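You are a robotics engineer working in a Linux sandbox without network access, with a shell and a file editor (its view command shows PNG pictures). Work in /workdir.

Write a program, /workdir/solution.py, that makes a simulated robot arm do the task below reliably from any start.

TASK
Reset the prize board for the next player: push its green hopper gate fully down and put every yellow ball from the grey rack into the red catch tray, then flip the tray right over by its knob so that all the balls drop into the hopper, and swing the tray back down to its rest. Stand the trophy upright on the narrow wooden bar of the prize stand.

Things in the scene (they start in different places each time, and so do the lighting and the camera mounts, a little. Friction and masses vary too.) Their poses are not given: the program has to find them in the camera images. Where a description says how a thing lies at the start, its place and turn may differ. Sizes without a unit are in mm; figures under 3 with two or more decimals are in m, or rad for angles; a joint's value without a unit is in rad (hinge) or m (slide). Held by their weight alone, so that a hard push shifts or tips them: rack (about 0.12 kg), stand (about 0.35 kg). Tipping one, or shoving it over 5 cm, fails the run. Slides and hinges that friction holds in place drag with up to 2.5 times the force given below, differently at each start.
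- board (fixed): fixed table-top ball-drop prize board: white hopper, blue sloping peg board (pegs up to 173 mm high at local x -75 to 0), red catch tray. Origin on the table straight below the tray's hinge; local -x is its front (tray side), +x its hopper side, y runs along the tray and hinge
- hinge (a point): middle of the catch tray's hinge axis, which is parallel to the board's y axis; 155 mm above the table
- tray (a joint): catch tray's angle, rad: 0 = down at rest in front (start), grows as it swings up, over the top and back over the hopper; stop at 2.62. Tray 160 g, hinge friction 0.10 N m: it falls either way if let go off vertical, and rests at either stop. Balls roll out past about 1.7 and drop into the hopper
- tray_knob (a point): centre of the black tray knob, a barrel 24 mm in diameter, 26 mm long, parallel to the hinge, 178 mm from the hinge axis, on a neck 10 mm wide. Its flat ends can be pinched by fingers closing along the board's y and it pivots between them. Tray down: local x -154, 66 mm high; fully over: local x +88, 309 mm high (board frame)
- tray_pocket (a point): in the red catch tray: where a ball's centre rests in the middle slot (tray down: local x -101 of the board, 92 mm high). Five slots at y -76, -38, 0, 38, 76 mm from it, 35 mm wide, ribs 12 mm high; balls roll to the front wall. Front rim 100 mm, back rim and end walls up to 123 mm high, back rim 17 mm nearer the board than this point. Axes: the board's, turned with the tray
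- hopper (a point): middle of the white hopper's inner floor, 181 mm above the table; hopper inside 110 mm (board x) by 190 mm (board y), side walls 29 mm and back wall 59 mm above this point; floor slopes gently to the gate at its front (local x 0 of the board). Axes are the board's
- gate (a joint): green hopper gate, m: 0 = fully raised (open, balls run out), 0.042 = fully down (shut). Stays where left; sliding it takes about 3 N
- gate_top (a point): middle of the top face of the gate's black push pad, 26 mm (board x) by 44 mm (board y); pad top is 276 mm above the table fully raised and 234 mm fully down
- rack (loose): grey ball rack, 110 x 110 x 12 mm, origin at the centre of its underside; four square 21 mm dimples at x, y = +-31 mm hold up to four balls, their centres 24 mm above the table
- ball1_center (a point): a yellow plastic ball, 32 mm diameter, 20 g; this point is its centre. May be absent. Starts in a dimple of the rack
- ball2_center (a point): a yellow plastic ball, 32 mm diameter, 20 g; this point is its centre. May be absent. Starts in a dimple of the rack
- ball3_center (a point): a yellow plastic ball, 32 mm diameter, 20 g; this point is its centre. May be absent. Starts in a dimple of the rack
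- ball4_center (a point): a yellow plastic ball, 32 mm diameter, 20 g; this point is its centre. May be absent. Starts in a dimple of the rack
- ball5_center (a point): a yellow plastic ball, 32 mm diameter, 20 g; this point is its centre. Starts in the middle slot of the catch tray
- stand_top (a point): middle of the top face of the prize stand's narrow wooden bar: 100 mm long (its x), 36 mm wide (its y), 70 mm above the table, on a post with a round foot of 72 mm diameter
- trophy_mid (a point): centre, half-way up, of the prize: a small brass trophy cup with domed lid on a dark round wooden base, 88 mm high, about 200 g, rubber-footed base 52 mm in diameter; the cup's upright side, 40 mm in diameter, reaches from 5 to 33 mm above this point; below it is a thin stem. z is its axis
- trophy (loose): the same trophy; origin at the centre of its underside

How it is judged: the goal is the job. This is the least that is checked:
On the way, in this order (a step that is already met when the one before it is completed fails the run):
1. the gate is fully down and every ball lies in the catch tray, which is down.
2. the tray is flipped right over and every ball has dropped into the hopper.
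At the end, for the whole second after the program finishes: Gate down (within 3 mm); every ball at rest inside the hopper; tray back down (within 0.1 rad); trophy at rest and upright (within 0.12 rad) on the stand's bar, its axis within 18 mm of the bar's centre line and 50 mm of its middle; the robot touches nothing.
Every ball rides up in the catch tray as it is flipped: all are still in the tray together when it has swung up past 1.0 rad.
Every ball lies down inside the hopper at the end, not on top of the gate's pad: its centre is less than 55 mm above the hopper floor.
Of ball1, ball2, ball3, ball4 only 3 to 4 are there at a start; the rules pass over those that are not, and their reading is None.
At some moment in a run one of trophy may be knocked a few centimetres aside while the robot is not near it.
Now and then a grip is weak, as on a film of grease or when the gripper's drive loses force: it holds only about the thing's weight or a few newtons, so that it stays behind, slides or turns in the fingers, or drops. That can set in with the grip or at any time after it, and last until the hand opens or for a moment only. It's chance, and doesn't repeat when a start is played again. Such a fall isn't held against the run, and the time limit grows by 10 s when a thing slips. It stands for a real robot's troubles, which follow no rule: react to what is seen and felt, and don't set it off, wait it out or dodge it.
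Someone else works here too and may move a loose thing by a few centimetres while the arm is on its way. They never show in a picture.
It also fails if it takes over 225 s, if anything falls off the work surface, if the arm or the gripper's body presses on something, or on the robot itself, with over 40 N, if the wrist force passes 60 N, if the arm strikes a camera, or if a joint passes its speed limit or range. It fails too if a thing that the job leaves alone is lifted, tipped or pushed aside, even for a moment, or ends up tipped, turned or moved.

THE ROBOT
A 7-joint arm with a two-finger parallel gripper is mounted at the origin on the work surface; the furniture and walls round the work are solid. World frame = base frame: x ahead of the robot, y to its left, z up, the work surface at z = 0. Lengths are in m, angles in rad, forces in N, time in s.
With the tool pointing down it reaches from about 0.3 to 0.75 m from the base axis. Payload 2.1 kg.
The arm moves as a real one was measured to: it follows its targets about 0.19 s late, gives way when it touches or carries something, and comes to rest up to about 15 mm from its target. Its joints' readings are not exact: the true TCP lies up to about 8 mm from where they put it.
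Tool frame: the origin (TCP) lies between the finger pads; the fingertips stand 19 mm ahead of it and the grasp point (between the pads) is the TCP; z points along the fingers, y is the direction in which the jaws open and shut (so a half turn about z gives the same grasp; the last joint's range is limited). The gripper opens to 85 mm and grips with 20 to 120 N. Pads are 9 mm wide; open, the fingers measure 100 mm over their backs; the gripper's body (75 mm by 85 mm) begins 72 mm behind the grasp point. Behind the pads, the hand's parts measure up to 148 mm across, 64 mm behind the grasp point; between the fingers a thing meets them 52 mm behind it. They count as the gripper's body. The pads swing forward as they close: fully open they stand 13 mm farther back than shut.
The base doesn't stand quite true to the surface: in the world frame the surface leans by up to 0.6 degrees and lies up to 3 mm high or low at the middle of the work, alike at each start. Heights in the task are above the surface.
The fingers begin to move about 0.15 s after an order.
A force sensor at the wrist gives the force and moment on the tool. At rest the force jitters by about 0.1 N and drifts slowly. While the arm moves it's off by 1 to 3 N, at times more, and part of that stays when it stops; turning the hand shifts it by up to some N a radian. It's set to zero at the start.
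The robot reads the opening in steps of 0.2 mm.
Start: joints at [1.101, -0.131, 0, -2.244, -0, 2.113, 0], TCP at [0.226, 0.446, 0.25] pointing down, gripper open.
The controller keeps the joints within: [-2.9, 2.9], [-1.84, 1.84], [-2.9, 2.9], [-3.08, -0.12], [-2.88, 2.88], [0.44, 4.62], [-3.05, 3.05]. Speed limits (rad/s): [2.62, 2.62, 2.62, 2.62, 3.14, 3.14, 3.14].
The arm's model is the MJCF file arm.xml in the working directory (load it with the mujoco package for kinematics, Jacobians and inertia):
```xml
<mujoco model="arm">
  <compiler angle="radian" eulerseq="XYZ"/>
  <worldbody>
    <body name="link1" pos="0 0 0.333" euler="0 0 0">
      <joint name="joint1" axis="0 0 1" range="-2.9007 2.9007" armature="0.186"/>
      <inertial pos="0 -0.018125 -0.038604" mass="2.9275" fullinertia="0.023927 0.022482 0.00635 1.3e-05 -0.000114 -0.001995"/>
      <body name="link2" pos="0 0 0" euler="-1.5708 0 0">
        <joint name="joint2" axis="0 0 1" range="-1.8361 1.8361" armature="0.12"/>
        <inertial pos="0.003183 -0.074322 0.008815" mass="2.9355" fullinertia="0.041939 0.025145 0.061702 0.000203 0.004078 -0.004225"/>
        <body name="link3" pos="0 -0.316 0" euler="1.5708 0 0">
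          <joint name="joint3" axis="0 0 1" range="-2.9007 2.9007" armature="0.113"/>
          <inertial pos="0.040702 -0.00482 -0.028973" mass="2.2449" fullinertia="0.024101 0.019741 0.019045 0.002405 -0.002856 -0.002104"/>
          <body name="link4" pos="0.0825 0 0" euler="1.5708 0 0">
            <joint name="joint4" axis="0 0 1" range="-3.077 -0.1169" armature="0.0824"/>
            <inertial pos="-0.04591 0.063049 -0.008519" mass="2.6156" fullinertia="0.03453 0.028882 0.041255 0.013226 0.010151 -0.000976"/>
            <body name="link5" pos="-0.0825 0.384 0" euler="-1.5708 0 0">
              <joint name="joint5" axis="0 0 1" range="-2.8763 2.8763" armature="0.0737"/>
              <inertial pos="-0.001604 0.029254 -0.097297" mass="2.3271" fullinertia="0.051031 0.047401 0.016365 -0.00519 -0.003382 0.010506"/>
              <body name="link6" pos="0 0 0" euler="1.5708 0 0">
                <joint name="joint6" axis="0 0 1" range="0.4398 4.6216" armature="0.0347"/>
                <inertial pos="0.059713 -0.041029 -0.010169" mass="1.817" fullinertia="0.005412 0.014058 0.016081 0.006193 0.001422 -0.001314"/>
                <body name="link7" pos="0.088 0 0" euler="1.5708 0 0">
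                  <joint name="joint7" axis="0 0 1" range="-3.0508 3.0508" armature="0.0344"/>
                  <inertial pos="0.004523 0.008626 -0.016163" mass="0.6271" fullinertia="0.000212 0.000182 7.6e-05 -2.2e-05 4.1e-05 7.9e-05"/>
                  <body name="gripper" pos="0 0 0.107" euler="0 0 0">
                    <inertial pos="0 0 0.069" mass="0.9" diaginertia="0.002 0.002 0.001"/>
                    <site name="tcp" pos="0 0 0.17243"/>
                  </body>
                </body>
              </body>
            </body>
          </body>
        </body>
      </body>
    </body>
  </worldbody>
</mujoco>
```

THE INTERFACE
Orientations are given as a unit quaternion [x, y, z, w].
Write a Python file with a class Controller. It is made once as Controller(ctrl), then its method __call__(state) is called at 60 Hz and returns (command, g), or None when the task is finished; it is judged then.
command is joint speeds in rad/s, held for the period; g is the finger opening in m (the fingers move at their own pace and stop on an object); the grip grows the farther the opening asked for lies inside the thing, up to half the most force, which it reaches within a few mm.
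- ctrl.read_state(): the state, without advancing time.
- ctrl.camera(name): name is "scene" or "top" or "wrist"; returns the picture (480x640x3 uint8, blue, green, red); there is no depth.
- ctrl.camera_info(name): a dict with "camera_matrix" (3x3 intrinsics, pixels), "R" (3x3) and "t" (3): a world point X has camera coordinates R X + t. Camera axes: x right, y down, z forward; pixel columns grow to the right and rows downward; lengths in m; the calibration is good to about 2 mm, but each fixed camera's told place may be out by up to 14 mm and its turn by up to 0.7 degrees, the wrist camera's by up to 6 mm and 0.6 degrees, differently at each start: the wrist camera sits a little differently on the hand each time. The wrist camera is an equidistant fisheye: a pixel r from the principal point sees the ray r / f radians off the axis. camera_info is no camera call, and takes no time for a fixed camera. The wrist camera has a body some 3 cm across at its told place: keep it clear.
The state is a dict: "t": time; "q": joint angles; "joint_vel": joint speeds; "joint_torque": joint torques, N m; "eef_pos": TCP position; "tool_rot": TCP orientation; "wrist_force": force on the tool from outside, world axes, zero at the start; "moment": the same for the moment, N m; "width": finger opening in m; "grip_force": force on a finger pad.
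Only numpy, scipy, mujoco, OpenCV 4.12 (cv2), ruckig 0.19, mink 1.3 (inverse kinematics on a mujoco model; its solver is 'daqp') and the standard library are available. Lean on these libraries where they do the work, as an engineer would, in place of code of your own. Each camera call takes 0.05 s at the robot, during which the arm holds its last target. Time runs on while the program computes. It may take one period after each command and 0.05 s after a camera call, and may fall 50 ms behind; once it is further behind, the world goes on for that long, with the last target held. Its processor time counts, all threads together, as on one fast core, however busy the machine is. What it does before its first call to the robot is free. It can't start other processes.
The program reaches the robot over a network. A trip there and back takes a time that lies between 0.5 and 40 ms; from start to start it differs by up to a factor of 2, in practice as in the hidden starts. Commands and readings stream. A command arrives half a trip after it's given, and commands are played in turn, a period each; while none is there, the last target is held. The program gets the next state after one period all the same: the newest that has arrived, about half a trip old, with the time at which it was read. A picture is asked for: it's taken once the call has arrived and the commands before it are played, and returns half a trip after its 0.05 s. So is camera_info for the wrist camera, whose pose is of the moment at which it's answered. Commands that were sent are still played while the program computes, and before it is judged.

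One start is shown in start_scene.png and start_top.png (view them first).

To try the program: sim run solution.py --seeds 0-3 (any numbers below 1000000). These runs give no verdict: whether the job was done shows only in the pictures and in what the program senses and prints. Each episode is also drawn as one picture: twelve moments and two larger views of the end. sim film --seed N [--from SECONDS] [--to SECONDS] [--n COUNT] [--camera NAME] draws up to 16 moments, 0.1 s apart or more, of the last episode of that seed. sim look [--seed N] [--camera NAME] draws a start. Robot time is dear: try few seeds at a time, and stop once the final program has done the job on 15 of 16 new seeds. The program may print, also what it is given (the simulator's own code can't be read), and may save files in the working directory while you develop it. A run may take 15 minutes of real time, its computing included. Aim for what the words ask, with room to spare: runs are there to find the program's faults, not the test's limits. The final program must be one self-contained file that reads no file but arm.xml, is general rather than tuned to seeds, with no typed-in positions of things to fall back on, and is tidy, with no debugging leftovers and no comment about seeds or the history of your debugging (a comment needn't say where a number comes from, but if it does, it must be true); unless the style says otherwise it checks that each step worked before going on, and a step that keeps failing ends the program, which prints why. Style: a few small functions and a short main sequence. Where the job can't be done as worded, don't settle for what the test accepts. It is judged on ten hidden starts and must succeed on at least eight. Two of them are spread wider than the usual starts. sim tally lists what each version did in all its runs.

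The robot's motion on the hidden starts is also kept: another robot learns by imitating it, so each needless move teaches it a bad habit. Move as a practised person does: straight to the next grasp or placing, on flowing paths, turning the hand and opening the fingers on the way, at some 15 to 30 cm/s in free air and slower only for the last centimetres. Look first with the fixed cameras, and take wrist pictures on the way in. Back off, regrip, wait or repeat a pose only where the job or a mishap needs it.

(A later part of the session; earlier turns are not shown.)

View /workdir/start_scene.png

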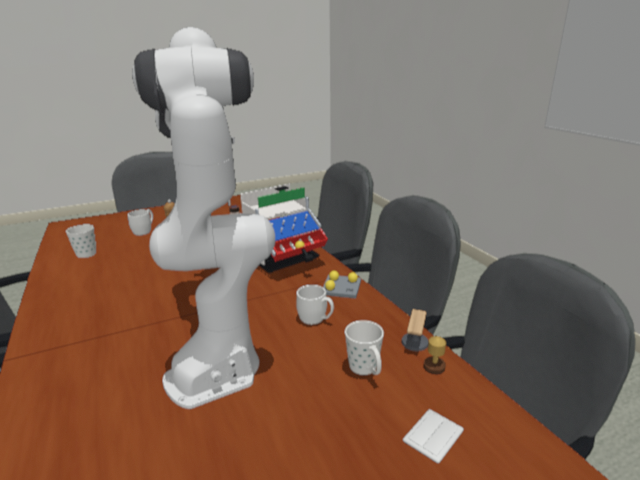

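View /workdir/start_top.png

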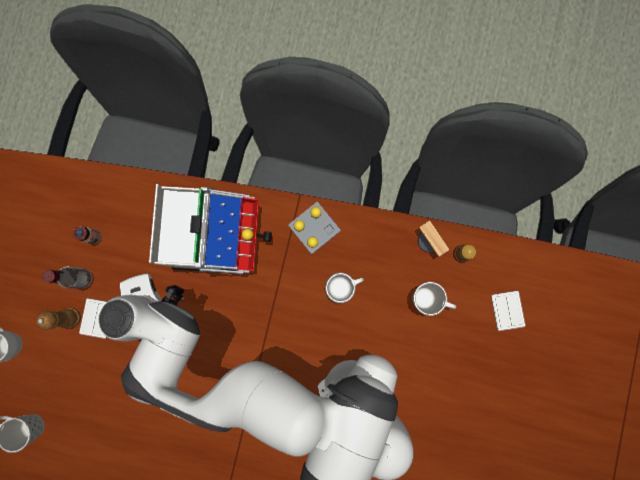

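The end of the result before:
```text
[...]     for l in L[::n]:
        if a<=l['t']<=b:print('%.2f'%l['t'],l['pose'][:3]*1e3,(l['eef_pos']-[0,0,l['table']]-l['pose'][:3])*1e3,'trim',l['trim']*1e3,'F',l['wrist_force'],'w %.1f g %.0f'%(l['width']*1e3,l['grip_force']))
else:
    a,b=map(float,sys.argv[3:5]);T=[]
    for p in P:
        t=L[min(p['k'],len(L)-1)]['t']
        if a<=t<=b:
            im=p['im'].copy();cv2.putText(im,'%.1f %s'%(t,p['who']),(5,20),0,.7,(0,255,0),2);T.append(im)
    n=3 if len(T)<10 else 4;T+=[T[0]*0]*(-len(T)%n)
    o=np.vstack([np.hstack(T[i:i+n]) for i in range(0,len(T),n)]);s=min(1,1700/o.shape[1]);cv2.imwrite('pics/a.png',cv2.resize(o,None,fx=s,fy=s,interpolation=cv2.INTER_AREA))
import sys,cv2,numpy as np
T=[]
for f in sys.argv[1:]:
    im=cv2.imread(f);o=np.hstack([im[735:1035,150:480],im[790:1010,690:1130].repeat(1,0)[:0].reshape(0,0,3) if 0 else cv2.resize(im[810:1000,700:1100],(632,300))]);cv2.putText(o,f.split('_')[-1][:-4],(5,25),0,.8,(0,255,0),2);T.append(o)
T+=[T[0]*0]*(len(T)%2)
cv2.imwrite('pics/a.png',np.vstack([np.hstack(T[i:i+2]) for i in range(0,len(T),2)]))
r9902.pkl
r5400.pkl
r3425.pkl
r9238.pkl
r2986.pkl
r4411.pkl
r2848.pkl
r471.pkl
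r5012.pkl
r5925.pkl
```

```bash
cd /workdir && sed -n 330,645p solution.py
```

View /workdir/pics/a.png

```text
        return max(np.clip(rough + np.linspace(-0.08, 0.08, 17), 0, TRAY_OVER), key=score)

    def hopper_balls(self, view):
        """How many balls a view from above shows in the hopper.

        They line up along the gate, partly under its pad, so the row's yellow length counts them.
        """
        step = 0.002
        x, y = np.meshgrid(np.arange(0, 0.12, step), np.arange(-0.11, 0.11, step))
        grid = self.world(np.c_[x.ravel(), y.ravel(), np.full(x.size, HOPPER_FLOOR + BALL_RADIUS)])
        yellow = view.shows(YELLOW, grid).reshape(x.shape)
        by_length = yellow.any(axis=1).sum() * step / (2 * BALL_RADIUS)
        by_area = yellow.sum() * step ** 2 / (np.pi * BALL_RADIUS ** 2)
        return int(max(by_length, by_area) + 0.88)

    def outline(self):
        """Points round the board's footprint and the lowered tray's knob."""
        corners = np.array([[-0.125, -0.11, 0], [-0.125, 0.11, 0], [0.125, 0.11, 0], [0.125, -0.11, 0]])
        sides = np.linspace(corners, np.roll(corners, 1, axis=0), 20).reshape(-1, 3)
        return self.world(np.vstack([sides, ring(KNOB, 0.012)]))


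# ---------------------------------------------------------------- motion

class Arm:
    """Moves the hand along overlapping strokes, whose sum is one flowing path."""

    def __init__(self):
        model = mujoco.MjModel.from_xml_path("arm.xml")
        self.joints = mink.Configuration(model)
        self.hand = mink.FrameTask("tcp", "site", position_cost=1.0, orientation_cost=0.3)
        self.posture = mink.PostureTask(model, cost=[0, 0, 0.02, 0, 0, 0, 0])
        self.limits = [mink.ConfigurationLimit(model, min_distance_from_limits=0.08),
                       mink.VelocityLimit(model, {model.joint(j).name: 1.8 for j in range(7)})]
        self.steps = np.zeros((0, 4))       # the change of pose in each coming period
        self.trim = np.zeros(3)             # makes up for the arm's friction and sag
        self.trimming = True
        self.table = 0.0                    # the table's height as the joints read it
        self.lean = 0.0                     # of the hand's back toward its yaw's direction
        self.opening = 0.085
        self.state = None

    def start(self):
        self.joints.update(self.state["q"])
        self.posture.set_target(self.state["q"])
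        axis = (Rotation.from_quat(self.state["tool_rot"]) * HAND_SKEW).apply([1, 0, 0])
        self.pose = np.append(self.tcp, np.arctan2(axis[1], axis[0]))
        self.trail = deque([self.tcp] * LAG_TICKS, maxlen=LAG_TICKS)
        self.heights = deque([self.tcp[2]] * 6, maxlen=6)
        self.forces = deque([0.0] * 4, maxlen=4)

    @property
    def tcp(self):
        return self.state["eef_pos"] - [0, 0, self.table]

    @property
    def goal(self):
        return self.pose + self.steps.sum(axis=0)

    def set_height(self, z):
        """Take the TCP to be at height z now."""
        error = self.tcp[2] - z
        self.table += error
        self.pose = self.pose - error * UP

    def tick(self):
        if len(self.steps):
            self.pose, self.steps = self.pose + self.steps[0], self.steps[1:]
        travel = self.pose[:3] - self.trail[0]
        if apart(travel, [0, 0]) > 0.02:
            self.trim *= 1 - 3.0 * DT
        elif self.trimming and apart(travel, [0, 0]) < 0.006:
            error = (self.trail[0] - self.tcp) * [1, 1, abs(travel[2]) < 0.01]
            self.trim = np.clip(self.trim + 2.5 * DT * error, -0.012, 0.012)
        self.trail.append(self.pose[:3])
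        self.heights.append(self.tcp[2])
        self.forces.append(np.linalg.norm(self.state["wrist_force"]))
        if min(self.forces) > 35:
            raise Failed("the hand has run into something")
        rotation = mink.SO3.from_rpy_radians(np.pi, self.lean, self.pose[3] + HAND_SKEW.as_rotvec()[2])
        position = self.pose[:3] + self.trim + [0, 0, self.table]
        self.hand.set_target(mink.SE3.from_rotation_and_translation(rotation, position))
        speeds = mink.solve_ik(self.joints, [self.hand, self.posture], DT, "daqp", 1e-4,
                               limits=self.limits)
        self.joints.integrate_inplace(speeds, DT)
        return speeds, self.opening

    def add_path(self, path, length, speed):
        """Lay a jerk-limited run along path(u), u from 0 to 1, over the motion under way."""
        order, profile = ruckig.InputParameter(1), ruckig.Trajectory(1)
        order.target_position = [max(length, 1e-4)]
        order.max_velocity, order.max_acceleration, order.max_jerk = [speed], [0.9], [6.0]
        ruckig.Ruckig(1).calculate(order, profile)
        times = np.linspace(0, profile.duration, int(profile.duration / DT) + 2)
        u = np.array([profile.at_time(t)[0][0] for t in times]) / order.target_position[0]
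        steps = np.diff(path(u), axis=0)
        short, long = sorted([steps, self.steps], key=len)
        self.steps = long + np.pad(short, ((0, len(long) - len(short)), (0, 0)))

    def add_line(self, pose, speed=FAST):
        change = pose - self.goal
        length = max(np.linalg.norm(change[:3]), 0.2 * abs(change[3]))
        self.add_path(lambda u: np.outer(u, change), length, speed)

    def run(self, blend=0.0, until=lambda: False):
        """Go on until the goal is within blend; returns True if until() came true first."""
        while len(self.steps) and np.linalg.norm(self.steps.sum(axis=0) * [1, 1, 1, 0.2]) >= blend:
            if until():
                return True
            yield self.tick()
        return False

    def move(self, pose, speed=FAST, blend=0.0):
        self.add_line(pose, speed)
        yield from self.run(blend)

    def wait(self, seconds, until=lambda: False):
        for _ in range(round(seconds / DT)):
            if until():
                return True
            yield self.tick()
        return False

    def halt(self):
        self.steps = self.steps[:0]

    def rise(self, z, blend=0.05):
        goal = self.goal
        if goal[2] < z:
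            yield from self.move(goal + (z - goal[2]) * UP, blend=blend)

    def tilt(self, lean):
        """Lean the hand about the axis of its jaws, while the motion under way goes on."""
        start = self.lean
        for phase in np.linspace(0, np.pi, int(abs(lean - start) / 0.6 / DT) + 2):
            self.lean = start + (lean - start) * (1 - np.cos(phase)) / 2
            yield self.tick()

    def press(self, depth, speed, force):
        """Go on down until the hand is stopped with that force; returns whether it was."""
        rest = self.state["wrist_force"][2]
        self.trimming = False
        self.add_line(self.goal - depth * UP, speed)
        stopped = yield from self.run(
            until=lambda: self.state["wrist_force"][2] - rest > force and np.ptp(self.heights) < 0.0008)
        self.halt()
        return stopped

    def holds(self, width):
        return abs(self.state["width"] - width) < 0.008 and self.opening < width

    def carry(self, pose, width, blend):
        """Move with a thing that wide in the fingers; stops and returns False if it is lost."""
        self.add_line(pose)
        if (yield from self.run(blend, until=lambda: not self.holds(width))):
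            self.halt()
        return self.holds(width)

    def grip(self, opening=0.0):
        """Shut the fingers as the hand comes to rest, unless it meets something on the way."""
        def blocked():
            return min(self.forces) > 12

        if (yield from self.run(until=blocked)) or (yield from self.wait(0.1, blocked)):
            self.halt()
            return
        self.opening, self.trimming = opening, False
        yield from self.wait(0.6, lambda: self.state["grip_force"] > 18)
        yield from self.wait(0.08)
        self.trimming = True

    def release(self, opening):
        self.opening = opening
        yield from self.wait(0.7, lambda: self.state["width"] > opening - 0.003)
        self.trimming = True


class Cameras:
    """Views in the arm's frame."""

    def __init__(self, ctrl, arm):
        self.ctrl, self.arm = ctrl, arm
        self.top_error = np.zeros(3)
        info, tool = ctrl.camera_info("wrist"), Rotation.from_quat(arm.state["tool_rot"])
        self.matrix, self.mount = info["camera_matrix"], info["R"] @ tool.as_matrix()
        told = tool.inv().apply(-info["R"].T @ info["t"] - arm.tcp)
        fingers = View(ctrl.camera("wrist"), self.matrix, self.mount, told, np.zeros(3))
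        self.eye = locate_wrist_camera(fingers)

    def top(self):
        info = self.ctrl.camera_info("top")
        eye = -info["R"].T @ info["t"] - self.top_error
        return View(self.ctrl.camera("top"), info["camera_matrix"], info["R"], eye)

    def wrist(self):
        """The picture is taken 0.05 s before the state that follows it was read."""
        before = self.ctrl.read_state()
        image = self.ctrl.camera("wrist")
        after = self.ctrl.read_state()
        share = max(0.0, 1 - 0.05 / max(after["t"] - before["t"], 0.05))
        tcp = (1 - share) * before["eef_pos"] + share * after["eef_pos"] - [0, 0, self.arm.table]
        turn = Rotation.from_quat([before["tool_rot"], after["tool_rot"]]).mean([1 - share, share])
        turn = turn * HAND_SKEW
        return View(image, self.matrix, self.mount @ turn.as_matrix().T, tcp + turn.apply(self.eye), tcp)


def bearing(point):
    return np.arctan2(point[1], point[0])


def within_wrist_range(yaw, point):
    return abs(yaw - bearing(point)) < 2.75


def clear_yaw(point, preferred, obstacles, half_span):
    """The yaw nearest the preferred one at which the open hand clears the obstacle points."""
    offsets, thickness, margin = obstacles[:, :2] - point[:2], 0.024, 0.015

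    def cost(yaw):
        across, along = offsets @ [np.cos(yaw), np.sin(yaw)], offsets @ [-np.sin(yaw), np.cos(yaw)]
        beyond = np.maximum(abs(along) - half_span + thickness, 0)
        gap = np.hypot(across, beyond).min(initial=1.0) - thickness
        return max(margin - gap, 0) + 0.003 * abs(yaw - preferred)

    yaws = preferred + np.radians(np.arange(-90, 91, 10))
    return min((yaw for yaw in yaws if within_wrist_range(yaw, point)), key=cost)


def leaning_yaw(point, preferred, side, obstacles):
    """A yaw at which the hand, leaning far to that side, is within reach and clear of obstacles."""
    def cost(yaw):
        hand = point + np.outer(np.linspace(0.05, 0.22, 8), side * heading(yaw))
        gap = apart(hand[:, None], obstacles).min()
        return max(0.09 - gap, 0) + 0.005 * abs(yaw - preferred)

    yaws = bearing(point) + np.radians(np.arange(-120, 121, 10))
    return min((yaw for yaw in yaws if -0.2 < side * np.cos(yaw - bearing(point)) < 0.7), key=cost)


# ---------------------------------------------------------------- the job

def at_height(pose, z):
    return np.array([pose[0], pose[1], z, pose[3]])


def insist(step, complaint):
    """Try a step until it reports that it has worked."""
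    for _ in range(TRIES):
        if (yield from step()):
            return
    raise Failed(complaint)


class Job:
    """The steps, and what is known of the scene between them."""

    def __init__(self, arm, cameras):
        self.arm, self.cameras = arm, cameras
        self.first_look = cameras.top()
        self.board = Board(self.first_look)
        self.tray = 0.0
        self.filled = {len(SLOTS) // 2}
        self.in_hopper = 0
        self.balls = self.loose = self.mugs = self.trophy = self.bar = None

    def say(self, news):
        print(f"{self.arm.state['t']:.1f} s: {news}")

    def survey(self, top):
        self.loose = self.board.loose_balls(top)
        self.balls = len(self.loose) + len(self.filled)
        self.mugs = find_mug_rims(top, self.loose)
        self.note_prize(top)

    def note_bar(self, view):
        bars = find_bars(view)
        bar = next(iter(bars), None) if self.bar is None else nearest(bars, self.bar, 0.08)
        self.bar = self.bar if bar is None else bar

    def note_prize(self, view):
        """Update the bar's and the trophy's places from a view; returns whether it shows the trophy."""
        self.note_bar(view)
        cups = [cup for cup in find_trophies(view, CUP_MID) if apart(cup, self.board.origin) > 0.2]
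        trophy = next(iter(cups), None) if self.trophy is None else nearest(cups, self.trophy, 0.35)
        self.trophy = self.trophy if trophy is None else trophy
        return trophy is not None

    def home_in(self, target, locate, slack=0.011):
        """Come down toward a pose, correcting it from wrist pictures on the way.

        locate(view, pose) gives the pose as seen, or None. A late correction beyond slack makes
        the hand back off and come again. Returns the pose, with the last centimetres still
        under way, or None if the thing cannot be found.
        """
        arm = self.arm
        for _ in range(TRIES):
            far = locate(self.cameras.wrist(), target)
            if far is not None:
                target = far
                room = arm.goal[2] - target[2] - 0.05
                yield from arm.move(at_height(target, arm.goal[2]), blend=0.01 + 0.5 * room)
            yield from arm.move(target + 0.05 * UP, blend=0.02)
            arm.add_line(target, SLOW)
            yield from arm.run(until=lambda: arm.tcp[2] - target[2] + 2 * apart(arm.tcp, target) < 0.065)
            near = locate(self.cameras.wrist(), target)
            if near is not None and apart(near, target) < slack:
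                arm.add_line(near, SLOW)
                return near
            arm.halt()
            yield from arm.rise(target[2] + 0.06, blend=0.01)
            if near is not None:
                target = near
                yield from arm.move(at_height(target, arm.goal[2]))
            elif far is None:
                break
        return None
```

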